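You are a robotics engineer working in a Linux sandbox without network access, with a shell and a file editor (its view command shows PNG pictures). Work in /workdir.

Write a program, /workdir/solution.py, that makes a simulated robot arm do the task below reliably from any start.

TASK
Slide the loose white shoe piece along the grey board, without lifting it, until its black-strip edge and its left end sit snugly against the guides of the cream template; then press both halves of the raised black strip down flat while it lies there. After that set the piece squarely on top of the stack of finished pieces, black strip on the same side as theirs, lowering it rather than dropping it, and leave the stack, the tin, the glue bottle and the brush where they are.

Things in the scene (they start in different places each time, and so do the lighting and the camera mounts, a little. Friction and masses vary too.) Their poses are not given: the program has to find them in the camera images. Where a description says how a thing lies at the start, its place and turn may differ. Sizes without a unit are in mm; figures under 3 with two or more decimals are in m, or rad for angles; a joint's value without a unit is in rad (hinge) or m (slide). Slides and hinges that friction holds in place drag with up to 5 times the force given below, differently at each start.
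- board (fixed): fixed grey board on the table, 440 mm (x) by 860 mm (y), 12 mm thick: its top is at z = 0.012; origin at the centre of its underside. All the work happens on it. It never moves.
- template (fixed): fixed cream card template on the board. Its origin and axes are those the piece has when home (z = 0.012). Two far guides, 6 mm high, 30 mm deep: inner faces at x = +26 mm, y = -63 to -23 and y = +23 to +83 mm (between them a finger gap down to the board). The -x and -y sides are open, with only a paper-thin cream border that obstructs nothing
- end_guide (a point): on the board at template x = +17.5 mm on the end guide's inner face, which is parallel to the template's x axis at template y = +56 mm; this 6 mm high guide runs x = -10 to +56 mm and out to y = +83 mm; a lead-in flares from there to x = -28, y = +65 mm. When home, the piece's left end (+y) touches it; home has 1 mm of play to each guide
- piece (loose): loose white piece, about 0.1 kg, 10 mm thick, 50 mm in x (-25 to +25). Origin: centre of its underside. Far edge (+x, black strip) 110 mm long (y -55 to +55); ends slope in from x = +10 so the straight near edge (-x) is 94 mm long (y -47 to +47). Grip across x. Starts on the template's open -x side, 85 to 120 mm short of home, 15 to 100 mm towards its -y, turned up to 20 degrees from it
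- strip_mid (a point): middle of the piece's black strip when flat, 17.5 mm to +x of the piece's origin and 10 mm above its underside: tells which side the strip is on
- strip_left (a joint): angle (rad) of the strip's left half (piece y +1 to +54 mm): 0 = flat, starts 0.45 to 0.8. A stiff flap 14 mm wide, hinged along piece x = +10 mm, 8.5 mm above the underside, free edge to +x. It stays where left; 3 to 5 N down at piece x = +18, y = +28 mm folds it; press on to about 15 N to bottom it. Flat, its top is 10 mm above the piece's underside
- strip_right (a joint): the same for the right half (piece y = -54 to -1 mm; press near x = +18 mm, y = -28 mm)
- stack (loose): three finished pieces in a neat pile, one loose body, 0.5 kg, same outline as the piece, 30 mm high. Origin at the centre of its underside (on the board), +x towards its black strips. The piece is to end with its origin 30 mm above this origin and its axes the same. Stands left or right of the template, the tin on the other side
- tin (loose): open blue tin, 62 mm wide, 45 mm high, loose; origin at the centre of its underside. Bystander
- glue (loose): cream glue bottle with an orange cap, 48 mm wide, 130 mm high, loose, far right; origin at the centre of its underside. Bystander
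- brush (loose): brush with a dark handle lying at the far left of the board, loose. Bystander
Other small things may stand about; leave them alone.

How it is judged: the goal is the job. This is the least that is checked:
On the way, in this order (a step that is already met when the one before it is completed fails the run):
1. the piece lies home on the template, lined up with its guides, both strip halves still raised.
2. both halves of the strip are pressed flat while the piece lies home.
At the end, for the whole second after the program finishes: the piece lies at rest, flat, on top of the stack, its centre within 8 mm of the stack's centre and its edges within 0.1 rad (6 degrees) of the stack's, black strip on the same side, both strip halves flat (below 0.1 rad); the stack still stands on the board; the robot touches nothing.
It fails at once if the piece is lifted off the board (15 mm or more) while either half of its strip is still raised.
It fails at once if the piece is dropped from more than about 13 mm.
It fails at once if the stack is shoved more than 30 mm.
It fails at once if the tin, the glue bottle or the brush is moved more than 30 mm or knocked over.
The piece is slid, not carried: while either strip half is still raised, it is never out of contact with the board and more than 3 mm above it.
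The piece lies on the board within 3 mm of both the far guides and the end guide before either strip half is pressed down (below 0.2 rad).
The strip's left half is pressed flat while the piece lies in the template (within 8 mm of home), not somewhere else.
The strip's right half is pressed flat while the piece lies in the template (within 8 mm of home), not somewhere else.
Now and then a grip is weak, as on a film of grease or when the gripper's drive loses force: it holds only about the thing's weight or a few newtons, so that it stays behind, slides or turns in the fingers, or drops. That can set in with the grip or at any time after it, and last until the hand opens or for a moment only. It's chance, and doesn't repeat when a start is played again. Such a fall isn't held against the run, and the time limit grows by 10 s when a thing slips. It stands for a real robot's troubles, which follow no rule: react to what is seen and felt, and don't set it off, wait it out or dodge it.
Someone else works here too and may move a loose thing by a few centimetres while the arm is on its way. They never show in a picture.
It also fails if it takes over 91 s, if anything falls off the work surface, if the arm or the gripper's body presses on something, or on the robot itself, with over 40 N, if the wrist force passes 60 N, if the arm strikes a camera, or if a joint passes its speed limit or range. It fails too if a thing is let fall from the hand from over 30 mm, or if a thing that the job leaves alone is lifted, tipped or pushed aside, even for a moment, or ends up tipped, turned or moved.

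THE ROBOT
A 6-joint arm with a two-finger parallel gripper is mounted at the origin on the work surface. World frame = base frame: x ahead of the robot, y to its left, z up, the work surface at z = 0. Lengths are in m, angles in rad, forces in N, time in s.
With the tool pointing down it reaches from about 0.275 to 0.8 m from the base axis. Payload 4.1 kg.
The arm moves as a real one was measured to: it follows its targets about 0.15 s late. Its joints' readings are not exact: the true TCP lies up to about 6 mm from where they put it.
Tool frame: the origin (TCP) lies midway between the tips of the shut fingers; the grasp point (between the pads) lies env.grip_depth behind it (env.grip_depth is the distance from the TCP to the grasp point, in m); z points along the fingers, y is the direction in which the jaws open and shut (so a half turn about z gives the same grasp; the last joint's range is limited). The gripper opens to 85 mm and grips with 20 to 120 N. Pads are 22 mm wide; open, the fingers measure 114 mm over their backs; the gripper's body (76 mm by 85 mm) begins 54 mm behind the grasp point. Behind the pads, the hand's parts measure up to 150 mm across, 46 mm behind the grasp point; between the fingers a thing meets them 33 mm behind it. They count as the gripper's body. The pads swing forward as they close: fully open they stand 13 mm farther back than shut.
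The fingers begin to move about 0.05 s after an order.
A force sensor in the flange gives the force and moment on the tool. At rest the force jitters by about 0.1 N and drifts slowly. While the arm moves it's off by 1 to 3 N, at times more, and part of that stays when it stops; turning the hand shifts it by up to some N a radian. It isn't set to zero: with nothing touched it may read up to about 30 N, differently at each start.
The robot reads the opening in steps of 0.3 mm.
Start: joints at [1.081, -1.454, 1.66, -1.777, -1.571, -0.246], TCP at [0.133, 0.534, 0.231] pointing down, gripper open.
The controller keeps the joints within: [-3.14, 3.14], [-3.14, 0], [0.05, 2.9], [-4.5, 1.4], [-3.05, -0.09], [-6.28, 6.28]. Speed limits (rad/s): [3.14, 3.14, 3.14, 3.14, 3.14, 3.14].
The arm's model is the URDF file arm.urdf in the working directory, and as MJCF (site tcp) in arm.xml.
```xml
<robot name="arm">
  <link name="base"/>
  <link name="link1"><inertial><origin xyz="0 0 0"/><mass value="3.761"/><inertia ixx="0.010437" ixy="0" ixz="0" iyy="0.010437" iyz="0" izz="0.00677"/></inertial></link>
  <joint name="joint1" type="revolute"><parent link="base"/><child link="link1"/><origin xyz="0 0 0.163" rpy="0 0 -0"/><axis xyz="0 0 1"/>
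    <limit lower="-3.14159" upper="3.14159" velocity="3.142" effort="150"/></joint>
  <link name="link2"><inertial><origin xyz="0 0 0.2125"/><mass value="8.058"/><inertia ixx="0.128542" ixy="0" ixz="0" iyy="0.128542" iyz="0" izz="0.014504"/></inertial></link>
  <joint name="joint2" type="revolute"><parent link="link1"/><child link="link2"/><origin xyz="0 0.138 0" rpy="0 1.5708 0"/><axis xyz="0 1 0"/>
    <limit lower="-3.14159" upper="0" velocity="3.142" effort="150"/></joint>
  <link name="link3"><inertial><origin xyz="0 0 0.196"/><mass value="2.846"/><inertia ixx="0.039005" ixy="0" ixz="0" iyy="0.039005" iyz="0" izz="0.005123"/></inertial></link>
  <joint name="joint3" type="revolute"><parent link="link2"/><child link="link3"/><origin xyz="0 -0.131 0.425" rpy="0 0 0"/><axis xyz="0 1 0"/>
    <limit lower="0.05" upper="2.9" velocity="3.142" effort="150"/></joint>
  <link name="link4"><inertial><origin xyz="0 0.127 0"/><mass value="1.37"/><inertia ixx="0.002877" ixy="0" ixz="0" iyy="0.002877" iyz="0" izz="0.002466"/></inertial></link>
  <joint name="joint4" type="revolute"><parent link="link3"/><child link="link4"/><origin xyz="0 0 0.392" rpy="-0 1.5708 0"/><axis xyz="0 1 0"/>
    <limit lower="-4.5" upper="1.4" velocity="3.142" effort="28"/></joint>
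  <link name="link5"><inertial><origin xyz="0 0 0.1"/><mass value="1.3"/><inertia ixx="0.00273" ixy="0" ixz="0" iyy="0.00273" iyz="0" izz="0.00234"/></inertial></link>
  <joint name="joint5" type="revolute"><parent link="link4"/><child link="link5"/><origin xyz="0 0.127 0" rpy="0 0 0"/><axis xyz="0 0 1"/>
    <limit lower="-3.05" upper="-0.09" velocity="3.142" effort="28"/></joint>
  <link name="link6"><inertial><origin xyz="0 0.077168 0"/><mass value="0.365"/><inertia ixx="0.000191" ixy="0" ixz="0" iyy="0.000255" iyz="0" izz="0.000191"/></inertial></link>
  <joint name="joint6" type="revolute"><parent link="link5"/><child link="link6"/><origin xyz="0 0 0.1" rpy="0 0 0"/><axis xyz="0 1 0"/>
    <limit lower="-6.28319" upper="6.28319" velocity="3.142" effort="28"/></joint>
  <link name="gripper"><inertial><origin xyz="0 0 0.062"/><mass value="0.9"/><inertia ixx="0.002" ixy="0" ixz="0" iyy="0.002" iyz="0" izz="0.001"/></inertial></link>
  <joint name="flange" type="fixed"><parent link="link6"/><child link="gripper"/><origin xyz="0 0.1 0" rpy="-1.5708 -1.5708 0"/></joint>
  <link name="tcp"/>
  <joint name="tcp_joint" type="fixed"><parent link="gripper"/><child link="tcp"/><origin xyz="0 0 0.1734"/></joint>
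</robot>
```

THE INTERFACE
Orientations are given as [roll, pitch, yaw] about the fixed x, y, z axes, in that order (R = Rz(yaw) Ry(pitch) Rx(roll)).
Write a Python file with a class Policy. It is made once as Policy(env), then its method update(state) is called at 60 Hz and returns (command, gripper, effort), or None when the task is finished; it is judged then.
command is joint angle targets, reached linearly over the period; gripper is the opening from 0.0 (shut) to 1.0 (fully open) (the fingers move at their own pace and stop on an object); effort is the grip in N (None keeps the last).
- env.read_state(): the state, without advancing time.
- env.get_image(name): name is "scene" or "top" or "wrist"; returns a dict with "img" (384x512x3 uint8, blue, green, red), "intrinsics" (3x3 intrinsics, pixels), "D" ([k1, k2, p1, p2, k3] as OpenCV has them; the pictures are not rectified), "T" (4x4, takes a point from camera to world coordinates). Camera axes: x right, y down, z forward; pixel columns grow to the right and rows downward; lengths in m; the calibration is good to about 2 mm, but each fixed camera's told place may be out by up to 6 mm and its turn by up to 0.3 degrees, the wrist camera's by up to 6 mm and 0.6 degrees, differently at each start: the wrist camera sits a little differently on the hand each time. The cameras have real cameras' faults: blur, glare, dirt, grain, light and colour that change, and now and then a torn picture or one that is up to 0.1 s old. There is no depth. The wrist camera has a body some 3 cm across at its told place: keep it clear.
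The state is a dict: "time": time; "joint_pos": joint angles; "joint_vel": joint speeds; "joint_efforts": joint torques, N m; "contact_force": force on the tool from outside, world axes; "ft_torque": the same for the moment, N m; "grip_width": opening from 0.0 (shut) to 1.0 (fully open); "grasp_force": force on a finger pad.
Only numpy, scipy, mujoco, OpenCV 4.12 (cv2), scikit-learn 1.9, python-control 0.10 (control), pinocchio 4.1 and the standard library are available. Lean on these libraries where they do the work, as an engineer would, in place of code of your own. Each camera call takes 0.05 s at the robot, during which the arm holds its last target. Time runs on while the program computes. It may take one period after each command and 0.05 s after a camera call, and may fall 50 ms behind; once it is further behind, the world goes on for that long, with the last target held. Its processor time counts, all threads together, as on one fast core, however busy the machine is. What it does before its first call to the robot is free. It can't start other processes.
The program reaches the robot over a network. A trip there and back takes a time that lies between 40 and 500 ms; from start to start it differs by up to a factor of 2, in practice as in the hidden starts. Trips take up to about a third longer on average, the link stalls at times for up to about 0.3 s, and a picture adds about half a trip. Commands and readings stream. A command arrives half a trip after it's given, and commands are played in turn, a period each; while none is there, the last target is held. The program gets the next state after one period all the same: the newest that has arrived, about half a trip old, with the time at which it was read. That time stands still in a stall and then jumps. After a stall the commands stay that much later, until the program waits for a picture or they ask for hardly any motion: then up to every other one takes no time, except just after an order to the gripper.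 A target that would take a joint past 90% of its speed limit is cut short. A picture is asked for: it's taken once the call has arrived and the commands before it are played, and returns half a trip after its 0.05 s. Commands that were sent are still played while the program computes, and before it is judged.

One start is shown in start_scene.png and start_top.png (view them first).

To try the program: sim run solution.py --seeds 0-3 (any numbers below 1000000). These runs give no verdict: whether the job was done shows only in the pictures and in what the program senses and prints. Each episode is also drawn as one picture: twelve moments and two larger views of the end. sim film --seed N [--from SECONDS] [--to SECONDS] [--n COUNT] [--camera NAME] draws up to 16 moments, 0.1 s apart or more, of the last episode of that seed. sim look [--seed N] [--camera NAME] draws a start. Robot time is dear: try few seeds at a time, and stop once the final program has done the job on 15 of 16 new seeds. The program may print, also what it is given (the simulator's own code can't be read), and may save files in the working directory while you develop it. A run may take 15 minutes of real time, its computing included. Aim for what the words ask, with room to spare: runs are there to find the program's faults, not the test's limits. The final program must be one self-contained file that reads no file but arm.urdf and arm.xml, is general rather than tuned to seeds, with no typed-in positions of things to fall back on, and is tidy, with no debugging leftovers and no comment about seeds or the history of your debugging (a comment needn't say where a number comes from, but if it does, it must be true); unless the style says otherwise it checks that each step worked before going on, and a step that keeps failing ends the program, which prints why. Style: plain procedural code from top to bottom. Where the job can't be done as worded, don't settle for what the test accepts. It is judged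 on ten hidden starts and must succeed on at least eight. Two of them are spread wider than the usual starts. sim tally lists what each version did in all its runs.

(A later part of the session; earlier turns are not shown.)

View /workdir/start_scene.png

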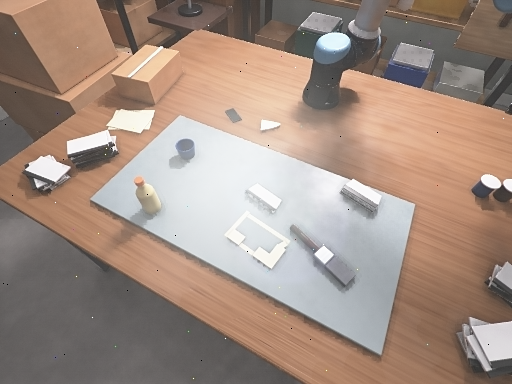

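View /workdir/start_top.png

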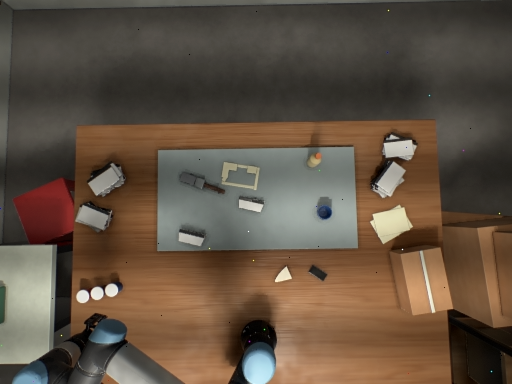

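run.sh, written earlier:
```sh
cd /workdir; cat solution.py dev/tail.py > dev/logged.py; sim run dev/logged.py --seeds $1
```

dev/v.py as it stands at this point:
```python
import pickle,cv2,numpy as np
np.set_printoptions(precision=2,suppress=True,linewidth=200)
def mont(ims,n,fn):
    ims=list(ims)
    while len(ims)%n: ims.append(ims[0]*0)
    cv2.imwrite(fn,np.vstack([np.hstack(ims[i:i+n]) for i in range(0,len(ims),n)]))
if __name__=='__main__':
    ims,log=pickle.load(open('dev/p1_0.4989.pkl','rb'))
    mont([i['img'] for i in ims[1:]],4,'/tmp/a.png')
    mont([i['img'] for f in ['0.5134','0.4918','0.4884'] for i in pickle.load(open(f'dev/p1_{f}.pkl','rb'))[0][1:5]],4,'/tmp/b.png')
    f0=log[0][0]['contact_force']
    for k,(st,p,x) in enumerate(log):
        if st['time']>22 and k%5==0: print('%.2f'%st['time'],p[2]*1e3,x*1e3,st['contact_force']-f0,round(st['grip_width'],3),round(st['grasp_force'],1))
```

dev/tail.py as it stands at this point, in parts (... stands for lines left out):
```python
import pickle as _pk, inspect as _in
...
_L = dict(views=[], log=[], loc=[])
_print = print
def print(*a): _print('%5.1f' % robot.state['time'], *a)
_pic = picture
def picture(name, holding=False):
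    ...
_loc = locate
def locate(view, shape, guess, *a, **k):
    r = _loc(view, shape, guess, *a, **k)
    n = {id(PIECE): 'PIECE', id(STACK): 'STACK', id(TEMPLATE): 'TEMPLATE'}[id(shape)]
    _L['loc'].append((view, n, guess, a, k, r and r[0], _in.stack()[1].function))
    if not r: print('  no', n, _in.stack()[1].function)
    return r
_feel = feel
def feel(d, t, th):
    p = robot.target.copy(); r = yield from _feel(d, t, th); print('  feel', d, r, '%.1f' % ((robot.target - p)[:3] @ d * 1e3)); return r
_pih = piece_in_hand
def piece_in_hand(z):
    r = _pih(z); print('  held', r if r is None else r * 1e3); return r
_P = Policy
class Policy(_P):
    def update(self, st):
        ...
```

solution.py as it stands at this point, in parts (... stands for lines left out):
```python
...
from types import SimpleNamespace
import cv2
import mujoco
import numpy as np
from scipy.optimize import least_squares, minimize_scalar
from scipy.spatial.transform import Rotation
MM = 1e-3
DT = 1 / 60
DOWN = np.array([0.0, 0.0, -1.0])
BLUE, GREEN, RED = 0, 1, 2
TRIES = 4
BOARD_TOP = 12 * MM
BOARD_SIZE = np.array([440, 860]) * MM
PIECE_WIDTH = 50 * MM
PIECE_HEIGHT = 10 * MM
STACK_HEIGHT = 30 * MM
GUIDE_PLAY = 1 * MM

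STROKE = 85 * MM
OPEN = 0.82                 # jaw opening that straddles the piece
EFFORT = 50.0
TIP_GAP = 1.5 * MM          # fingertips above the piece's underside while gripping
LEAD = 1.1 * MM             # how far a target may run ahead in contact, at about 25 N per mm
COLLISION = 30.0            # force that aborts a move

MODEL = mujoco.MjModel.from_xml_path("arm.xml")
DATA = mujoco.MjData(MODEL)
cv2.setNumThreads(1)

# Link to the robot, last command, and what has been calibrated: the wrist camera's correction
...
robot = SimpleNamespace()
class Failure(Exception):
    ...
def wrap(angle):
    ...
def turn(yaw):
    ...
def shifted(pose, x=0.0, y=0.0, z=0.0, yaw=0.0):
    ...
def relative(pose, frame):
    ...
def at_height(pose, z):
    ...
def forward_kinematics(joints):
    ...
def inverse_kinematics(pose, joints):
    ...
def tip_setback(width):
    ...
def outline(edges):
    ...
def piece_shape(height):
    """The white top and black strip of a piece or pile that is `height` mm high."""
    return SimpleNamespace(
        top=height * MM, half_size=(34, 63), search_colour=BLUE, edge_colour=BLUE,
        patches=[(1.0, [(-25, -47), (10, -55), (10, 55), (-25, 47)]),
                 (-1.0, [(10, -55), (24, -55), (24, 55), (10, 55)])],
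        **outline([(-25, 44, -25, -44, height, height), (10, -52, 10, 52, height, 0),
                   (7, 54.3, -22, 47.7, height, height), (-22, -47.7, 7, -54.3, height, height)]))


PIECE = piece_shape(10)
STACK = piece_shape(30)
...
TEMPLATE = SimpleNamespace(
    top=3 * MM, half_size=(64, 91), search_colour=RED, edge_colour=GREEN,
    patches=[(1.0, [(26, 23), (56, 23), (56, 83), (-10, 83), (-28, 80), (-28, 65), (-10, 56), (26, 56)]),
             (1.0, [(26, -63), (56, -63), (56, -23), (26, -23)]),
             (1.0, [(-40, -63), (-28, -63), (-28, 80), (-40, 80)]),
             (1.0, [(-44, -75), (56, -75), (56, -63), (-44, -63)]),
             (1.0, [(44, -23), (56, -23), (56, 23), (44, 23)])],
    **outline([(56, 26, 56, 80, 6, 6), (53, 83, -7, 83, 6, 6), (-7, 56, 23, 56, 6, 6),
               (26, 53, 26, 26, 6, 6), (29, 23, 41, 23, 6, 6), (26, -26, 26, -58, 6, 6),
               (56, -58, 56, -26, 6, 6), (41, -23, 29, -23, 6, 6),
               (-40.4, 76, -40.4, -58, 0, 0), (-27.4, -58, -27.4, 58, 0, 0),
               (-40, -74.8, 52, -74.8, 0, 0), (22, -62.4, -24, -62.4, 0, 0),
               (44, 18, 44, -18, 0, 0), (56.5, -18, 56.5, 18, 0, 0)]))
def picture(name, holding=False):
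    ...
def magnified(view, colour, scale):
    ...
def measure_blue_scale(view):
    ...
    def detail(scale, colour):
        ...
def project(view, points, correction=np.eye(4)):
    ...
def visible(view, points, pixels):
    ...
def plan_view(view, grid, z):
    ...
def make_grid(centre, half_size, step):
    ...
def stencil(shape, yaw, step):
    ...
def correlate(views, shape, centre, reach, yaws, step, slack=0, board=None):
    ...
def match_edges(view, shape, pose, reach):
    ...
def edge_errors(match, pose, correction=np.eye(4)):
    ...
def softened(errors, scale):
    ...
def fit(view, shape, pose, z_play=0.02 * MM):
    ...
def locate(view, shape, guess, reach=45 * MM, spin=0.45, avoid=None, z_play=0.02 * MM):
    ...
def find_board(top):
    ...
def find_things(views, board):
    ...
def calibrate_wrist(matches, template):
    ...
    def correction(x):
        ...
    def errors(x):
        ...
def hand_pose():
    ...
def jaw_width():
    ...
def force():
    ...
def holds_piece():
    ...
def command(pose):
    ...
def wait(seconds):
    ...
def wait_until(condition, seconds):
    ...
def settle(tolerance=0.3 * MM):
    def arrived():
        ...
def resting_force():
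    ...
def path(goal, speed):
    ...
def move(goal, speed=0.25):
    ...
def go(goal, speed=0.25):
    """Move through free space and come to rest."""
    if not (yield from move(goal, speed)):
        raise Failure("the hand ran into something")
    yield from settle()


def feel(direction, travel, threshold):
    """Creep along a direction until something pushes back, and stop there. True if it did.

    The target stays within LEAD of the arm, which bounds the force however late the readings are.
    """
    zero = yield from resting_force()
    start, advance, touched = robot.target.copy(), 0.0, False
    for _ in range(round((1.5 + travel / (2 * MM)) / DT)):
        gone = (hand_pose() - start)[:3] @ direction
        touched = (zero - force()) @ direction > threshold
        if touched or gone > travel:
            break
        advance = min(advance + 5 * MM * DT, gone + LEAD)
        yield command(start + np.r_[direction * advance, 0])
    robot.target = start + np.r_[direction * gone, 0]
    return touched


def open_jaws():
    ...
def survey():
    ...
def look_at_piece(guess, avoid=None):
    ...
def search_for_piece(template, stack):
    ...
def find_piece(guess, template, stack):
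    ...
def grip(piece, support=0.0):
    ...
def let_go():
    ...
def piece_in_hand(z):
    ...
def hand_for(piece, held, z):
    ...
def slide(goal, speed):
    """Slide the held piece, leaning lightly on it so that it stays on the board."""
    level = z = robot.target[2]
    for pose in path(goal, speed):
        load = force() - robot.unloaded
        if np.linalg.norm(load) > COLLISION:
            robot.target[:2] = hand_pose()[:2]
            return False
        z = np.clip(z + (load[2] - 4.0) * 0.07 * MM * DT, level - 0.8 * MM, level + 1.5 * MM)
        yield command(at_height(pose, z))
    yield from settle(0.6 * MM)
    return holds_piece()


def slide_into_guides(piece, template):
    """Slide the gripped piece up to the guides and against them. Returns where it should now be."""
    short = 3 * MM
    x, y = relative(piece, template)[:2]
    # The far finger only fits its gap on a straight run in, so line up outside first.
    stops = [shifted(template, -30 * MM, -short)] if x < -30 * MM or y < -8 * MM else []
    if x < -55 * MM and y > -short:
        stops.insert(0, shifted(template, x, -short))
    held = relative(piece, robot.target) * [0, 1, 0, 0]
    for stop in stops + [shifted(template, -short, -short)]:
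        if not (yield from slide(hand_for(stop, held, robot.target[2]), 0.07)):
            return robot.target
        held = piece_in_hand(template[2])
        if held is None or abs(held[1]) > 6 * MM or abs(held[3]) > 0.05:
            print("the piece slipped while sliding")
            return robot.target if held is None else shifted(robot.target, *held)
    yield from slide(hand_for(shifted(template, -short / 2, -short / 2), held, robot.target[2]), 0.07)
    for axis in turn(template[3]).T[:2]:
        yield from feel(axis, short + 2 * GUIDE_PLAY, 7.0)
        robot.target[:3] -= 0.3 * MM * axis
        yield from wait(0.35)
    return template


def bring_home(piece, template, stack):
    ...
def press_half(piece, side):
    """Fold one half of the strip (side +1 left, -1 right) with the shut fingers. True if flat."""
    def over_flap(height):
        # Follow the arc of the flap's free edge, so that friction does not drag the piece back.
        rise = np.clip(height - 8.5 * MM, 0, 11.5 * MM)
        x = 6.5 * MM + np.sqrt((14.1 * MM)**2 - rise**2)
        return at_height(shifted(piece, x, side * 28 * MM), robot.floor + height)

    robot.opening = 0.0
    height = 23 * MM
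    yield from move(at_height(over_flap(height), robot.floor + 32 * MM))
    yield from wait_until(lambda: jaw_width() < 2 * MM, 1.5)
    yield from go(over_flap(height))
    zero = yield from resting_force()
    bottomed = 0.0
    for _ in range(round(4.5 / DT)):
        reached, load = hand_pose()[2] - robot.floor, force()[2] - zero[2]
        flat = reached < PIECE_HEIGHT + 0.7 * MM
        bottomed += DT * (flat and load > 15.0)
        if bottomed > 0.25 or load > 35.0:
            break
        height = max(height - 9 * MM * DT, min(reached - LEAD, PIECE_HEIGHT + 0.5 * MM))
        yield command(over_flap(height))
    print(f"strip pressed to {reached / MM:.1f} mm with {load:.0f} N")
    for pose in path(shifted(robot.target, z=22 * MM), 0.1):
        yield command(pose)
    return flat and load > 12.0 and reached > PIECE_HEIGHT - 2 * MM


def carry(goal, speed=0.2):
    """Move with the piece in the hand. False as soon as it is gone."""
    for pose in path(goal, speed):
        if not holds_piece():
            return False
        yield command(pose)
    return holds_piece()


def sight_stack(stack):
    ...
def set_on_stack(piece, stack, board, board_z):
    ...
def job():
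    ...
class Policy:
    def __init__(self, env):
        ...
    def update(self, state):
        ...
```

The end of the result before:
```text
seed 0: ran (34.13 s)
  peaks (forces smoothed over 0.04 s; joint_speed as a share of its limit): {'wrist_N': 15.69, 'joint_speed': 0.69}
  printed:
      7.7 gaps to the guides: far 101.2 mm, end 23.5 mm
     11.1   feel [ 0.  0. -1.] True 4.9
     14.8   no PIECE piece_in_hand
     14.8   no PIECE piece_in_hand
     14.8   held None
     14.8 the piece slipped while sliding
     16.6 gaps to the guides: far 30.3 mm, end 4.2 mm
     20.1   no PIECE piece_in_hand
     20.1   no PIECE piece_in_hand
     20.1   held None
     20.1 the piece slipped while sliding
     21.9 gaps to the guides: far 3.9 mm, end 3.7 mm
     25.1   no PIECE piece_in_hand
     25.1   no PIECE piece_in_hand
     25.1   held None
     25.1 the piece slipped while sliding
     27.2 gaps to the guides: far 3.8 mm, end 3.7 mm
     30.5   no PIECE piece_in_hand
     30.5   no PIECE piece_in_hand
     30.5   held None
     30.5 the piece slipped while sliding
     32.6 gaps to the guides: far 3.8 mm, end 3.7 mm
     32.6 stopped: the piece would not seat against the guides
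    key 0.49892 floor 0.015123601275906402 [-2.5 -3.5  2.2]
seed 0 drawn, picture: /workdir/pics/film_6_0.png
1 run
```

```bash
cd /workdir; cat > dev/show.py <<'E'
import sys; sys.path[:0]=['dev','.']
from v import *
import solution as S
def draw(e,redo=True):
    view,n,guess,a,k,r,fn=e; sh=getattr(S,n); im=view.image.copy()
    if redo:
        r=S.locate(view,sh,guess,*a,**k); r=r and r[0]
    p=guess if r is None else r
    m=S.match_edges(view,sh,p,3 if r is not None else 10)
    for u in S.project(view,p[:3]+sh.points@S.turn(p[3]).T)[m.usable]: im[int(round(u[1])),int(round(u[0]))]=(255,0,0)
    for u,er in zip(m.pixels,S.edge_errors(m,p)): cv2.circle(im,tuple(np.int32(u.round())),1,(0,160,0) if abs(er)<1.5 else (0,0,255),-1)
    cv2.putText(im,f'{view.t:.1f} {n} {fn} {r is not None}',(5,375),0,.5,(0,255,255))
    return im
if __name__=='__main__':
    L=pickle.load(open(f'dev/r_{sys.argv[1]}.pkl','rb')); E=L['loc']
    if len(sys.argv)>2: E=eval('E['+sys.argv[2]+']')
    mont([draw(e) for e in E],4,'/tmp/a.png')
E
python dev/show.py 0.49892 :12
```

View /tmp/a.png

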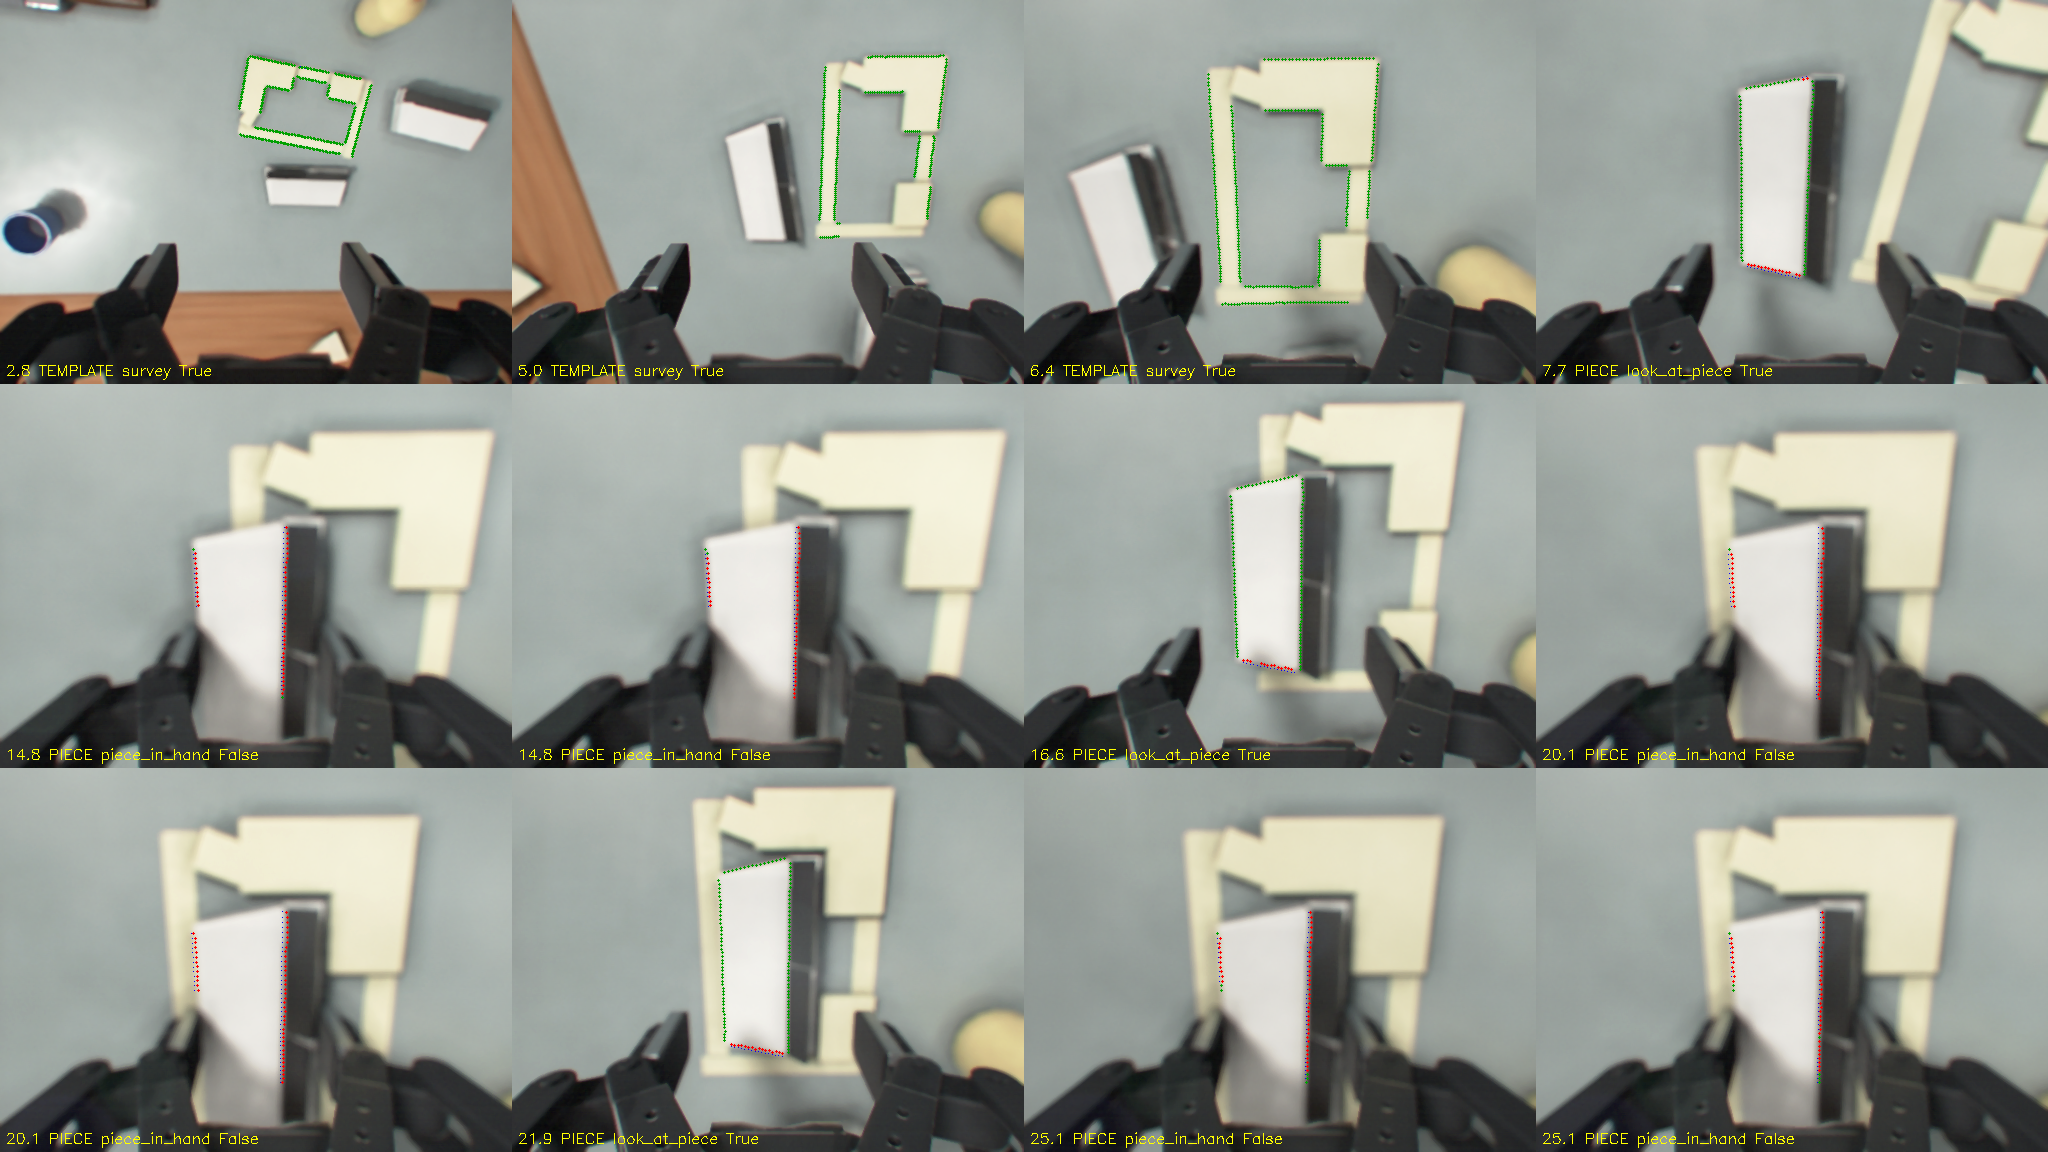

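```bash
cd /workdir; python - <<'E'
s=open('solution.py').read()
def rep(a,b):
    global s
    assert s.count(a)==1,a
    s=s.replace(a,b)
rep("(7, 54.3, -22, 47.7, height, height), (-22, -47.7, 7, -54.3, height, height)","(7, 53.5, -22, 46.9, height, height / 3), (-22, -46.9, 7, -53.5, height, height / 3)")
open('solution.py','w').write(s)
E
sh dev/run.sh 0
```

```text
seed 0: ran (54.98 s, 0.12 s of it while the program computed)
  peaks (forces smoothed over 0.04 s; joint_speed as a share of its limit): {'wrist_N': 25.34, 'joint_speed': 0.69}
  printed:
      7.7 gaps to the guides: far 101.3 mm, end 22.9 mm
     11.1   feel [ 0.  0. -1.] True 4.9
     14.8   held [ 0.8  0.5  0.5 -6.5]
     16.9   held [ 0.8  0.4  0.3 -6.3]
     19.6   feel [ 1.  -0.2  0. ] True 3.4
     22.4   feel [0.2 1.  0. ] True 3.7
     24.3 gaps to the guides: far 0.2 mm, end -0.4 mm
     30.6 strip pressed to 10.8 mm with 19 N
     32.0 gaps to the guides: far -0.3 mm, end -0.7 mm
     38.1 strip pressed to 10.8 mm with 19 N
     39.6 gaps to the guides: far -0.3 mm, end -0.6 mm
     45.6 strip pressed to 10.8 mm with 18 N
     47.0 gaps to the guides: far -0.3 mm, end -0.5 mm
     53.1 strip pressed to 10.8 mm with 18 N
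     53.5 stopped: the left half of the strip would not go flat
    key 0.49892 floor 0.01511935649317437 [-2.4 -3.5  2.2]
seed 0 drawn, picture: /workdir/pics/film_7_0.png
1 run
```

```bash
cd /workdir; cat > dev/lg.py <<'E'
import sys,pickle,numpy as np
np.set_printoptions(precision=2,suppress=True,linewidth=200,floatmode='fixed')
L=pickle.load(open(f'dev/r_{sys.argv[1]}.pkl','rb')); a,b,n=map(float,sys.argv[2:5]); f0=None
for k,(st,p,x,w) in enumerate(L['log']):
    if a<st['time']<b and k%n==0:
        if f0 is None:f0=st['contact_force']
        print('%.2f'%st['time'],(p-x)[:3]*1e3,(x[:3]-[0,0,L['floor']])*1e3,st['contact_force']-f0,'%.1f %.0f'%(st['grip_width']*85,st['grasp_force']),w[-40:])
E
python dev/lg.py 0.49892 10.5 31 8;python dev/show.py 0.49892 3:11
```

View /tmp/a.png

```text
10.64 [ 0.01  0.00 -1.10] [535.84 -63.01  -5.77] [0.00 0.00 0.00] 69.7 0 bring_home/grip/feel/feel
10.75 [-0.00  0.00 -1.10] [535.84 -63.01  -6.12] [-0.30  0.40  0.34] 69.7 0 bring_home/grip/feel/feel
10.90 [ 0.01 -0.00 -1.10] [535.84 -63.01  -6.73] [-0.00  0.63  0.49] 69.7 0 bring_home/grip/feel/feel
11.04 [-0.01 -0.01 -1.08] [535.85 -63.00  -7.25] [-0.06  0.49  0.00] 69.7 0 bring_home/grip/feel/feel
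11.18 [-0.11  0.02  0.18] [535.96 -63.03  -7.56] [-4.81  1.41  7.65] 69.7 4 bring_home/grip/move
11.30 [-0.21  0.05  3.49] [536.06 -63.06  -7.70] [-8.78  2.38 14.64] 69.7 8 bring_home/grip/move
11.44 [ 0.01 -0.02  5.65] [535.84 -62.99  -7.13] [-0.60  0.18 -1.23] 69.7 0 bring_home/grip/move
11.57 [ 0.01 -0.01  2.96] [535.83 -63.00  -4.40] [ 0.05  0.68 -0.81] 69.7 0 bring_home/grip/settle/wait_until
11.69 [-0.05  0.02  0.80] [535.89 -63.03  -2.25] [-0.30  0.26 -0.31] 69.7 0 bring_home/grip/settle/wait_until
11.84 [-0.02  0.00  0.10] [535.87 -63.01  -1.55] [ 0.21  0.17 -0.98] 69.7 0 bring_home/grip/resting_force
11.97 [-0.00  0.00  0.02] [535.84 -63.01  -1.46] [ 0.56  0.17 -1.14] 69.7 0 bring_home/grip/wait_until
12.11 [-0.01 -0.00 -0.00] [535.85 -63.01  -1.44] [ 0.64  0.31 -1.14] 61.5 0 bring_home/grip/wait_until
12.24 [-0.31  0.10 -0.38] [536.15 -63.11  -1.07] [-0.05  0.68  4.31] 48.0 52 bring_home/grip/wait
12.37 [-0.31  0.10 -0.37] [536.15 -63.11  -1.07] [0.08 0.81 4.36] 48.0 52 bring_home/grip/wait
12.50 [-0.30  0.10 -0.37] [536.15 -63.11  -1.07] [0.06 0.81 4.48] 48.0 52 bring_home/slide_into_guides/slide
12.62 [ 1.23  0.27 -0.36] [536.15 -63.11  -1.07] [0.04 0.82 4.37] 48.0 52 bring_home/slide_into_guides/slide
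12.77 [ 6.94  0.90 -0.34] [536.23 -63.11  -1.07] [-1.52  0.80  5.49] 48.0 52 bring_home/slide_into_guides/slide
12.90 [15.53  1.86 -0.33] [537.97 -62.93  -1.06] [-2.09  0.07  5.03] 48.0 52 bring_home/slide_into_guides/slide
13.04 [23.25  2.73 -0.34] [543.47 -62.36  -1.02] [-1.82 -0.23  5.78] 48.0 52 bring_home/slide_into_guides/slide
13.18 [27.95  3.26 -0.33] [552.17 -61.41  -1.02] [-2.27  0.52  5.37] 48.0 52 bring_home/slide_into_guides/slide
13.31 [26.62  3.16 -0.39] [564.32 -60.12  -0.94] [-2.06 -0.02  5.37] 48.0 52 bring_home/slide_into_guides/slide
13.44 [19.95  2.46 -0.46] [577.37 -58.73  -0.84] [-2.48  1.30  6.88] 48.0 52 bring_home/slide_into_guides/slide
13.57 [10.77  1.45 -0.50] [588.51 -57.51  -0.76] [-0.90 -0.66  7.44] 48.0 52 bring_home/slide_into_guides/slide
13.71 [ 3.55  0.66 -0.61] [595.78 -56.71  -0.63] [-1.21 -0.26  8.72] 48.0 52 lide_into_guides/slide/settle/wait_until
13.84 [ 0.51  0.32 -0.64] [598.81 -56.37  -0.60] [-1.38 -0.06  8.85] 48.0 52 lide_into_guides/slide/settle/wait_until
13.97 [-0.19  0.24 -0.66] [599.52 -56.29  -0.59] [-2.20  0.36  9.15] 48.0 52 lide_into_guides/slide/settle/wait_until
14.11 [-0.33  0.23 -0.66] [599.65 -56.28  -0.58] [-1.98  0.65  8.88] 48.0 52 lide_into_guides/slide/settle/wait_until
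14.24 [-0.35  0.23 -0.66] [599.67 -56.28  -0.58] [-1.87  0.63  8.90] 48.0 52 lide_into_guides/slide/settle/wait_until
14.38 [-0.35  0.23 -0.67] [599.67 -56.27  -0.58] [-2.05  0.60  8.91] 48.0 52 lide_into_guides/slide/settle/wait_until
14.51 [-0.35  0.22 -0.67] [599.67 -56.27  -0.58] [-1.99  0.73  8.89] 48.0 52 lide_into_guides/slide/settle/wait_until
14.63 [-0.35  0.23 -0.67] [599.67 -56.28  -0.58] [-2.05  0.34  8.76] 48.0 52 lide_into_guides/slide/settle/wait_until
14.78 [-0.35  0.22 -0.67] [599.67 -56.27  -0.58] [-1.90  0.52  8.69] 48.0 52 lide_into_guides/slide/settle/wait_until
15.14 [ 0.16  0.12 -0.63] [599.67 -56.28  -0.58] [-2.08  0.65  8.66] 48.0 52 bring_home/slide_into_guides/slide
15.28 [ 5.72 -1.09 -0.58] [599.68 -56.28  -0.58] [-2.17  0.47  8.90] 48.0 52 bring_home/slide_into_guides/slide
15.41 [14.64 -3.13 -0.53] [600.70 -56.40  -0.58] [-2.29  0.83  8.09] 48.0 52 bring_home/slide_into_guides/slide
15.54 [17.14 -3.71 -0.53] [605.98 -57.51  -0.54] [-1.80  0.15  7.28] 48.0 52 bring_home/slide_into_guides/slide
15.66 [11.30 -2.43 -0.49] [613.63 -59.19  -0.54] [0.55 0.92 5.94] 48.0 52 bring_home/slide_into_guides/slide
15.80 [ 3.27 -0.66 -0.63] [621.67 -60.96  -0.40] [-1.18  1.37  7.73] 48.0 52 lide_into_guides/slide/settle/wait_until
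15.93 [ 0.46 -0.05 -0.66] [624.48 -61.56  -0.38] [-1.64  1.84  7.86] 48.0 52 lide_into_guides/slide/settle/wait_until
16.07 [-0.22  0.09 -0.67] [625.16 -61.71  -0.36] [-1.59  1.45  8.07] 48.0 52 lide_into_guides/slide/settle/wait_until
16.20 [-0.32  0.12 -0.67] [625.26 -61.73  -0.36] [-1.66  1.52  7.91] 48.0 52 lide_into_guides/slide/settle/wait_until
16.32 [-0.34  0.12 -0.68] [625.28 -61.73  -0.35] [-1.91  1.56  8.14] 48.0 52 lide_into_guides/slide/settle/wait_until
16.40 [-0.34  0.11 -0.68] [625.28 -61.72  -0.35] [-1.92  1.52  7.99] 48.0 52 lide_into_guides/slide/settle/wait_until
16.59 [-0.35  0.12 -0.67] [625.28 -61.73  -0.36] [-1.85  1.49  8.00] 48.0 52 lide_into_guides/slide/settle/wait_until
16.73 [-0.35  0.11 -0.68] [625.28 -61.73  -0.35] [-1.77  1.69  7.95] 48.0 52 lide_into_guides/slide/settle/wait_until
16.88 [-0.34  0.12 -0.67] [625.28 -61.73  -0.36] [-1.77  1.77  8.01] 48.0 52 lide_into_guides/slide/settle/wait_until
17.24 [ 0.52  0.74 -0.63] [625.28 -61.73  -0.36] [-1.68  1.70  8.10] 48.0 52 bring_home/slide_into_guides/slide
17.38 [ 1.32  1.33 -0.59] [625.35 -61.70  -0.35] [-1.67  0.57  7.62] 48.0 52 bring_home/slide_into_guides/slide
17.51 [ 0.48  0.85 -0.59] [626.19 -61.22  -0.35] [-1.13 -1.59  5.93] 48.0 52 lide_into_guides/slide/settle/wait_until
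17.64 [-0.18  0.42 -0.61] [626.84 -60.79  -0.33] [-1.19 -1.39  5.32] 48.0 52 lide_into_guides/slide/settle/wait_until
17.77 [-0.30  0.32 -0.61] [626.97 -60.69  -0.32] [-1.70 -1.18  5.37] 48.0 52 lide_into_guides/slide/settle/wait_until
17.90 [-0.33  0.31 -0.61] [626.99 -60.68  -0.32] [-1.60 -0.94  5.49] 48.0 52 lide_into_guides/slide/settle/wait_until
18.03 [-0.34  0.31 -0.62] [627.00 -60.68  -0.32] [-1.47 -1.07  5.58] 48.0 52 lide_into_guides/slide/settle/wait_until
18.18 [-0.33  0.30 -0.62] [627.00 -60.67  -0.32] [-1.33 -0.97  5.36] 48.0 52 lide_into_guides/slide/settle/wait_until
18.31 [-0.33  0.30 -0.61] [627.00 -60.67  -0.32] [-1.62 -1.23  5.68] 48.0 52 lide_into_guides/slide/settle/wait_until
18.38 [-0.33  0.30 -0.61] [627.00 -60.67  -0.33] [-1.69 -0.93  5.51] 48.0 52 lide_into_guides/slide/settle/wait_until
18.57 [-0.33  0.30 -0.62] [627.00 -60.67  -0.32] [-1.58 -1.10  5.69] 48.0 52 lide_into_guides/slide/settle/wait_until
18.70 [-0.16  0.27 -0.61] [626.99 -60.67  -0.33] [-1.40 -1.12  5.41] 48.0 52 bring_home/slide_into_guides/feel/feel
18.84 [ 0.49  0.14 -0.61] [626.99 -60.67  -0.33] [-1.69 -1.12  5.23] 48.0 52 bring_home/slide_into_guides/feel/feel
18.98 [ 0.93 -0.02 -0.62] [627.20 -60.64  -0.32] [-2.09 -0.50  5.94] 48.0 52 bring_home/slide_into_guides/feel/feel
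19.11 [ 1.04 -0.12 -0.62] [627.75 -60.67  -0.32] [-1.35  0.16  6.64] 48.0 52 bring_home/slide_into_guides/feel/feel
19.24 [ 1.05 -0.16 -0.62] [628.40 -60.76  -0.31] [-1.74  1.07  6.80] 48.0 52 bring_home/slide_into_guides/feel/feel
19.37 [ 1.04 -0.16 -0.63] [629.01 -60.88  -0.31] [-1.99  0.49  6.26] 48.0 52 bring_home/slide_into_guides/feel/feel
19.51 [ 1.02 -0.16 -0.64] [629.69 -61.01  -0.30] [-1.89  0.90  7.41] 48.0 52 bring_home/slide_into_guides/feel/feel
19.62 [ 1.08 -0.21 -0.61] [629.94 -61.02  -0.32] [-7.52  2.98 12.04] 48.0 53 bring_home/slide_into_guides/feel/feel
19.77 [-0.50  0.06 -0.59] [630.19 -61.03  -0.35] [-15.02   4.49  17.51] 48.0 54 bring_home/slide_into_guides/wait
19.91 [-0.36  0.07 -0.62] [630.05 -61.04  -0.32] [-7.62  2.82 11.54] 48.0 53 bring_home/slide_into_guides/wait
20.03 [-0.25  0.09 -0.63] [629.94 -61.06  -0.31] [-3.75  1.89  9.32] 48.0 52 lide_into_guides/feel/feel/resting_force
20.16 [-0.14  0.50 -0.63] [629.91 -61.06  -0.31] [-2.92  2.02  8.98] 48.0 52 bring_home/slide_into_guides/feel/feel
20.31 [-0.01  1.11 -0.63] [629.91 -61.01  -0.31] [-3.16  1.73  8.98] 48.0 52 bring_home/slide_into_guides/feel/feel
20.43 [-0.00  1.12 -0.63] [629.93 -60.90  -0.31] [-3.54 -0.66  8.68] 48.0 52 bring_home/slide_into_guides/feel/feel
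20.57 [ 0.00  1.12 -0.63] [629.99 -60.60  -0.31] [-3.80 -1.93  8.98] 48.0 52 bring_home/slide_into_guides/feel/feel
20.68 [ 0.00  1.12 -0.63] [630.03 -60.39  -0.31] [-3.70 -2.07  8.95] 48.0 52 bring_home/slide_into_guides/feel/feel
20.83 [ 0.01  1.12 -0.63] [630.08 -60.07  -0.31] [-4.03 -2.11  9.52] 48.0 52 bring_home/slide_into_guides/feel/feel
20.95 [ 0.01  1.12 -0.63] [630.13 -59.84  -0.31] [-4.17 -1.88  9.01] 48.0 52 bring_home/slide_into_guides/feel/feel
21.11 [ 0.01  1.12 -0.62] [630.19 -59.51  -0.32] [-4.19 -2.24  9.25] 48.0 52 bring_home/slide_into_guides/feel/feel
21.24 [ 0.00  1.12 -0.64] [630.25 -59.26  -0.30] [-4.32 -2.23  9.43] 48.0 52 bring_home/slide_into_guides/feel/feel
21.38 [ 0.01  1.12 -0.63] [630.30 -58.96  -0.31] [-4.49 -2.01  9.81] 48.0 52 bring_home/slide_into_guides/feel/feel
21.51 [ 0.01  1.12 -0.63] [630.35 -58.69  -0.31] [-4.51 -1.57  9.10] 48.0 52 bring_home/slide_into_guides/feel/feel
21.64 [ 0.01  1.12 -0.63] [630.41 -58.41  -0.31] [-4.31 -1.71  8.70] 48.0 52 bring_home/slide_into_guides/feel/feel
21.77 [ 0.02  1.12 -0.62] [630.45 -58.14  -0.32] [-3.96 -1.46  8.98] 48.0 52 bring_home/slide_into_guides/feel/feel
21.89 [ 0.01  1.12 -0.63] [630.51 -57.89  -0.31] [-4.22 -1.91  8.83] 48.0 52 bring_home/slide_into_guides/feel/feel
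22.04 [ 0.02  1.12 -0.62] [630.56 -57.59  -0.32] [-4.41 -1.80  9.20] 48.0 52 bring_home/slide_into_guides/feel/feel
22.15 [ 0.02  1.12 -0.63] [630.59 -57.48  -0.31] [-4.99 -3.31  9.00] 48.0 52 bring_home/slide_into_guides/feel/feel
22.15 [ 0.02  1.12 -0.63] [630.59 -57.48  -0.31] [-4.99 -3.31  9.00] 48.0 52 bring_home/slide_into_guides/feel/feel
22.44 [-0.27 -0.26 -0.63] [630.61 -57.41  -0.31] [-5.36 -5.36  9.00] 48.0 52 bring_home/slide_into_guides/wait
22.57 [-0.26 -0.20 -0.63] [630.60 -57.47  -0.31] [-5.42 -4.89  9.06] 48.0 52 bring_home/slide_into_guides/wait
22.71 [-0.21  0.02 -0.63] [630.56 -57.69  -0.31] [-3.20  0.83  8.89] 48.0 52 bring_home/let_go/open_jaws/wait_until
22.84 [-0.20  0.05 -0.63] [630.54 -57.72  -0.31] [-2.93  1.83  8.81] 48.0 52 bring_home/let_go/open_jaws/wait_until
22.97 [-0.01  0.00 -0.09] [630.35 -57.67  -0.85] [ 1.31  0.12 -0.59] 61.2 0 bring_home/let_go/open_jaws/wait_until
23.11 [-0.00  0.00  4.03] [630.35 -57.67  -0.93] [ 1.49  0.12 -0.31] 69.7 0 bring_home/let_go/move
23.24 [ 0.02 -0.00 24.37] [630.32 -57.67  -0.89] [ 1.36 -0.02 -0.43] 69.7 0 bring_home/let_go/move
23.36 [ 0.24 -0.06 31.40] [630.10 -57.61   2.64] [ 1.26  0.45 -2.08] 69.7 0 bring_home/let_go/move
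23.51 [-1.11 -4.42 15.65] [630.40 -57.69  20.26] [ 1.11  1.17 -0.56] 69.7 0 ng_home/find_piece/look_at_piece/go/move
23.64 [ -4.25 -16.70   9.76] [630.57 -57.91  31.37] [ 0.78  0.17 -0.54] 69.7 0 ng_home/find_piece/look_at_piece/go/move
23.76 [ -3.51 -14.66   6.71] [629.36 -61.91  35.24] [ 1.54  1.62 -0.70] 69.7 0 piece/look_at_piece/go/settle/wait_until
23.90 [-1.17 -4.53  1.95] [627.02 -72.05  39.99] [ 1.45  0.51 -1.05] 69.7 0 piece/look_at_piece/go/settle/wait_until
24.03 [-0.26 -0.79  0.32] [626.11 -75.79  41.62] [ 1.68  0.47 -1.43] 69.7 0 piece/look_at_piece/go/settle/wait_until
24.06 [-0.18 -0.56  0.24] [626.03 -76.02  41.71] [ 1.70  0.50 -1.86] 69.7 0 piece/look_at_piece/go/settle/wait_until
24.31 [ 0.01 -0.00  0.01] [625.85 -76.55  41.93] [ 2.05  0.36 -1.40] 69.7 0 press_half/move
24.73 [ 5.21  9.10 -2.08] [625.85 -76.57  41.94] [ 2.00  0.36 -1.16] 69.7 0 press_half/move
24.89 [17.61 30.84 -7.08] [626.41 -75.64  41.74] [ 0.92 -0.25 -1.29] 54.2 0 press_half/move
25.02 [18.63 33.00 -7.56] [631.94 -66.36  39.60] [ 0.77 -1.68 -0.68] 35.5 0 press_half/move
25.16 [ 8.25 14.73 -3.40] [642.41 -47.92  35.40] [ 1.06 -0.26 -0.32] 14.2 0 press_half/wait_until
25.29 [ 2.00  3.43 -1.59] [648.66 -36.62  32.79] [ 1.67  0.65 -0.16] 0.0 0 press_half/go/move
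25.43 [ 0.39  0.56 -7.70] [650.27 -33.76  32.09] [ 1.81  0.20 -0.68] 0.0 0 press_half/go/move
25.53 [ 0.03  0.14 -8.46] [650.63 -33.34  31.46] [ 1.14 -0.12  0.58] 0.0 0 press_half/go/settle/wait_until
25.68 [-0.01  0.02 -3.60] [650.67 -33.22  26.60] [ 1.33  0.36 -0.05] 0.0 0 press_half/go/settle/wait_until
25.78 [ 0.08 -0.01 -0.91] [650.58 -33.18  23.91] [1.22 0.67 0.65] 0.0 0 press_half/go/settle/wait_until
25.78 [ 0.08 -0.01 -0.91] [650.58 -33.18  23.91] [1.22 0.67 0.65] 0.0 0 press_half/go/settle/wait_until
26.08 [-0.00  0.00 -0.32] [650.66 -33.20  23.02] [1.08 0.44 0.70] 0.0 0 press_half
26.21 [ 0.00  0.00 -1.50] [650.66 -33.20  23.00] [1.20 0.24 0.69] 0.0 0 press_half
26.35 [-0.02 -0.00 -2.41] [650.68 -33.19  22.71] [1.26 0.09 0.49] 0.0 0 press_half
26.49 [ 1.11 -0.22 -2.55] [650.67 -33.20  21.65] [ 0.95 -0.03  0.56] 0.0 0 press_half
26.62 [ 2.23 -0.43 -2.58] [650.74 -33.21  20.48] [ 0.67 -0.43 -0.29] 0.0 0 press_half
26.76 [ 2.25 -0.43 -2.61] [651.66 -33.39  19.31] [ 1.17 -0.55 -0.69] 0.0 0 press_half
26.89 [ 1.90 -0.36 -2.70] [652.77 -33.61  18.20] [-0.51  0.16  3.66] -0.0 2 press_half
26.92 [ 2.29 -0.43 -3.78] [652.98 -33.66  18.08] [-1.60  0.20  4.09] -0.0 2 press_half
27.15 [ 1.48 -0.27 -3.22] [654.26 -33.90  16.32] [-1.28  0.52  3.53] -0.0 2 press_half
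27.29 [ 1.59 -0.29 -4.05] [654.49 -33.95  15.95] [-1.44  0.93  3.26] -0.0 2 press_half
27.40 [ 1.47 -0.28 -4.59] [654.85 -34.01  15.29] [-1.40  0.88  3.65] -0.0 2 press_half
27.55 [ 0.97 -0.17 -3.50] [655.38 -34.13  14.00] [-2.31  1.24  4.12] -0.0 2 press_half
27.69 [ 0.55 -0.08 -2.24] [655.80 -34.21  12.74] [-2.83  1.09  3.83] -0.0 2 press_half
27.82 [ 0.30 -0.04 -1.10] [656.06 -34.26  11.53] [-3.85  0.82  4.44] -0.0 2 press_half
27.96 [ 0.22 -0.04 -1.10] [656.21 -34.28  10.98] [-5.97  1.45  8.30] -0.0 4 press_half
28.08 [ 0.16 -0.02 -1.10] [656.27 -34.29  10.91] [-7.88  1.87 12.36] -0.0 6 press_half
28.23 [ 0.10 -0.01 -1.10] [656.34 -34.31  10.82] [-10.81   2.31  16.41] -0.0 8 press_half
28.35 [ 0.07 -0.00 -1.10] [656.37 -34.31  10.80] [-11.76   2.33  17.93] -0.0 9 press_half
28.42 [ 0.07  0.00 -1.10] [656.37 -34.31  10.79] [-12.18   2.70  18.66] -0.0 9 press_half
28.42 [ 0.07  0.00 -1.10] [656.37 -34.31  10.79] [-12.18   2.70  18.66] -0.0 9 press_half
28.74 [ 0.05 -0.00 -1.10] [656.39 -34.31  10.78] [-12.42   2.47  19.03] -0.0 10 press_half
28.89 [ 0.05 -0.00 -1.10] [656.39 -34.31  10.77] [-12.14   2.55  19.19] -0.0 10 press_half
29.02 [ 0.05 -0.00 -1.10] [656.39 -34.31  10.77] [-12.50   2.78  19.32] -0.0 10 press_half
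29.15 [ 0.05 -0.01 -1.10] [656.39 -34.31  10.76] [-12.40   2.54  19.30] -0.0 10 press_half
29.29 [ 0.05  0.00 -1.10] [656.39 -34.31  10.77] [-12.34   2.42  19.29] -0.0 10 press_half
29.42 [ 0.04  0.01 -1.10] [656.40 -34.32  10.77] [-12.36   2.60  19.51] -0.0 10 press_half
29.56 [ 0.06 -0.01 -1.10] [656.39 -34.31  10.76] [-12.64   2.67  19.34] -0.0 10 press_half
29.69 [ 0.05  0.00 -1.10] [656.39 -34.32  10.77] [-12.44   2.52  19.37] -0.0 10 press_half
29.82 [ 0.05  0.00 -1.10] [656.39 -34.31  10.77] [-12.47   2.66  19.48] -0.0 10 press_half
29.96 [ 0.06 -0.00 -1.10] [656.39 -34.31  10.76] [-12.42   2.69  19.40] -0.0 10 press_half
30.09 [ 0.05 -0.00 -1.10] [656.39 -34.31  10.77] [-12.43   2.57  19.30] -0.0 10 press_half
30.15 [ 0.05 -0.00 -1.10] [656.39 -34.31  10.77] [-12.63   2.47  19.51] -0.0 10 press_half
30.34 [ 0.05  0.00 -1.10] [656.39 -34.32  10.76] [-12.45   2.66  19.47] -0.0 10 press_half
30.49 [ 0.05  0.00 -1.10] [656.39 -34.32  10.77] [-12.43   2.72  19.62] -0.0 10 press_half
30.61 [ 0.06  0.00 -0.59] [656.39 -34.32  10.76] [-12.46   2.59  19.47] -0.0 10 press_half
30.76 [0.05 0.00 6.99] [656.39 -34.32  10.76] [-12.41   2.61  19.48] -0.0 10 press_half
30.89 [ 0.08 -0.04 17.07] [656.36 -34.28  11.40] [ 0.59  0.28 -0.35] 0.0 0 press_half
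```

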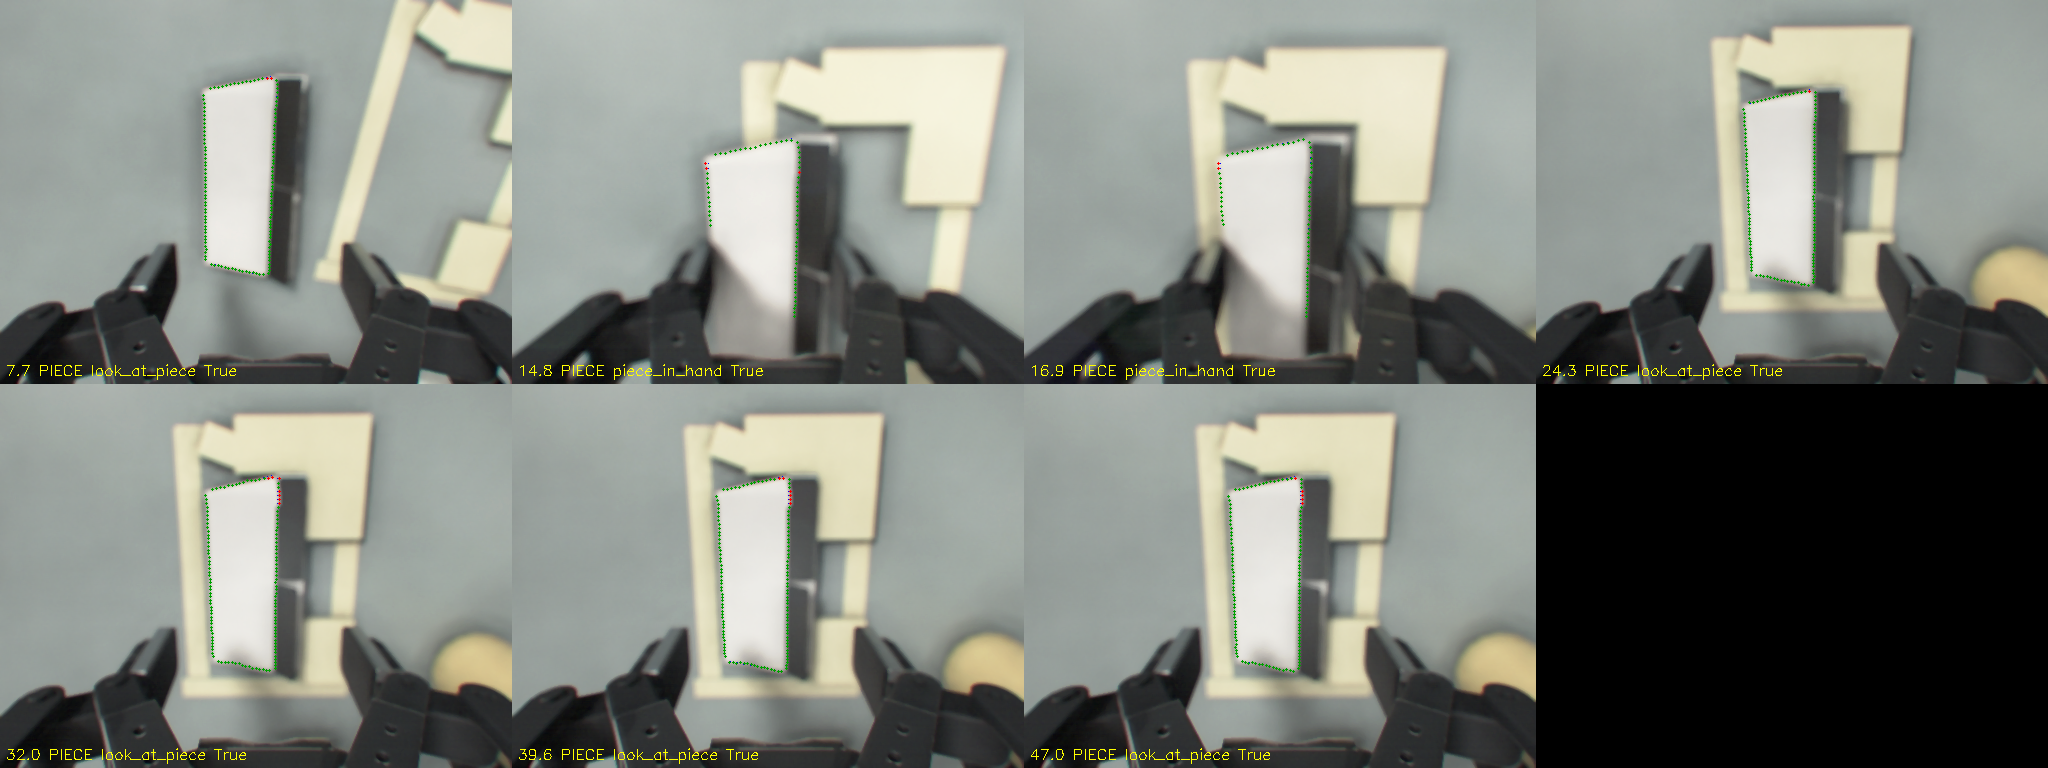

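```bash
cd /workdir; python - <<'E'
s=open('solution.py').read()
def rep(a,b):
    global s
    assert s.count(a)==1,a
    s=s.replace(a,b)
a=s.index("    bottomed = 0.0\n"); b=s.index("def carry(")
s=s[:a]+'''    firm, flat = [], False
    for _ in range(round(5.0 / DT)):
        now, reached, load = robot.state["time"], hand_pose()[2] - robot.floor, force()[2] - zero[2]
        # Bottomed: at the piece's own height, and no longer giving way under a firm push.
        firm = firm + [(now, reached)] if load > 17.0 else []
        stalled = any(now - then > 0.3 and above - reached < 0.1 * MM for then, above in firm)
        flat = stalled and abs(reached - PIECE_HEIGHT) < 2 * MM
        if flat or load > 35.0:
            break
        height = max(height - 9 * MM * DT, min(reached - PRESS_LEAD, PIECE_HEIGHT + 0.5 * MM))
        yield command(over_flap(height))
    print(f"strip pressed to {reached / MM:.1f} mm with {load:.0f} N")
    for pose in path(shifted(robot.target, z=22 * MM), 0.1):
        yield command(pose)
    return flat


'''+s[b:]
rep('''LEAD = 1.1 * MM             # how far a target may run ahead in contact, at about 25 N per mm
''','''TOUCH_LEAD = 1.1 * MM       # how far a target may run ahead of the arm, which pushes
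PRESS_LEAD = 1.35 * MM      # with about 18 N per mm downwards
''')
rep("def feel(direction, travel, threshold):","def feel(direction, travel, threshold, lead=TOUCH_LEAD):")
rep("within LEAD of","within `lead` of")
rep("gone + LEAD","gone + lead")
rep("settle(0.6 * MM)","settle(1.3 * MM)")
rep("(load[2] - 4.0)","(load[2] - 3.0)")
rep('''hand_for(shifted(template, -short / 2, -short / 2), held, robot.target[2]), 0.07)
    for axis in turn(template[3]).T[:2]:
        yield from feel(axis, short + 2 * GUIDE_PLAY, 7.0)
        robot.target[:3] -= 0.3 * MM * axis
''','''hand_for(shifted(template, -0.4 * MM, -0.4 * MM), held, robot.target[2]), 0.07)
    yield from wait(0.2)
    for axis, lead in zip(turn(template[3]).T, (TOUCH_LEAD, 2 * TOUCH_LEAD)):    # the arm is softer sideways
        yield from feel(axis, 4 * MM, 7.0, lead)
        robot.target[:3] -= 0.2 * MM * axis
''')
open('solution.py','w').write(s)
E
sed -i 's/def feel(d, t, th):/def feel(d, t, *th):/; s/_feel(d, t, th)/_feel(d, t, *th)/' dev/tail.py; sh dev/run.sh 0-1
```

```text
seed 0: ran (43.78 s)
  peaks (forces smoothed over 0.04 s; joint_speed as a share of its limit): {'wrist_N': 27.52, 'joint_speed': 0.69}
  printed:
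      7.7 gaps to the guides: far 101.3 mm, end 22.9 mm
     11.1   feel [ 0.  0. -1.] True 4.9
     13.8   held [ 1.6  0.7  0.6 -8.2]
     14.8   held [ 1.7  0.5  0.3 -6.7]
     16.8   feel [ 1.  -0.2  0. ] True 3.1
     18.1   feel [0.2 1.  0. ] True 2.6
     19.9 gaps to the guides: far 0.2 mm, end -0.4 mm
     23.9 strip pressed to 10.7 mm with 22 N
     25.5 gaps to the guides: far -0.2 mm, end -0.7 mm
     29.8 strip pressed to 10.7 mm with 22 N
     37.1   no PIECE piece_in_hand
     37.1   no PIECE piece_in_hand
     37.1   held None
     40.5   feel [ 0.  0. -1.] True 4.4
     42.2 done: the piece lies 0.4 mm and 0.002 rad from the stack's pose
    key 0.49892 floor 0.01511990700453953 [-2.5 -3.5  2.2]
seed 1: ran (39.69 s, 0.05 s of it while the program computed)
  peaks (forces smoothed over 0.04 s; joint_speed as a share of its limit): {'wrist_N': 38.93, 'joint_speed': 0.61}
  printed:
      7.4 gaps to the guides: far 112.9 mm, end 64.2 mm
     10.6   feel [ 0.  0. -1.] True 5.5
     13.6   held [ 1.3  0.9  0.3 -0.6]
     14.5   held [ 1.7  0.5  0.1 -0.6]
     16.3   feel [1.  0.2 0. ] True 3.4
     17.7   feel [-0.2  1.   0. ] True 2.7
     19.3 gaps to the guides: far -0.0 mm, end -0.8 mm
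     22.9 strip pressed to 10.6 mm with 30 N
     24.2 gaps to the guides: far -0.3 mm, end -0.6 mm
     27.9 strip pressed to 10.6 mm with 32 N
     33.6   no PIECE piece_in_hand
     33.6   no PIECE piece_in_hand
     33.6   held None
     36.5   feel [ 0.  0. -1.] True 4.6
     38.2 done: the piece lies 0.3 mm and 0.002 rad from the stack's pose
    key 0.48142 floor 0.014478383477575303 [ 4.  -2.7  1.7]
seed 0 drawn, picture: /workdir/pics/film_9_0.png
seed 1 drawn, picture: /workdir/pics/film_9_1.png
2 run
```

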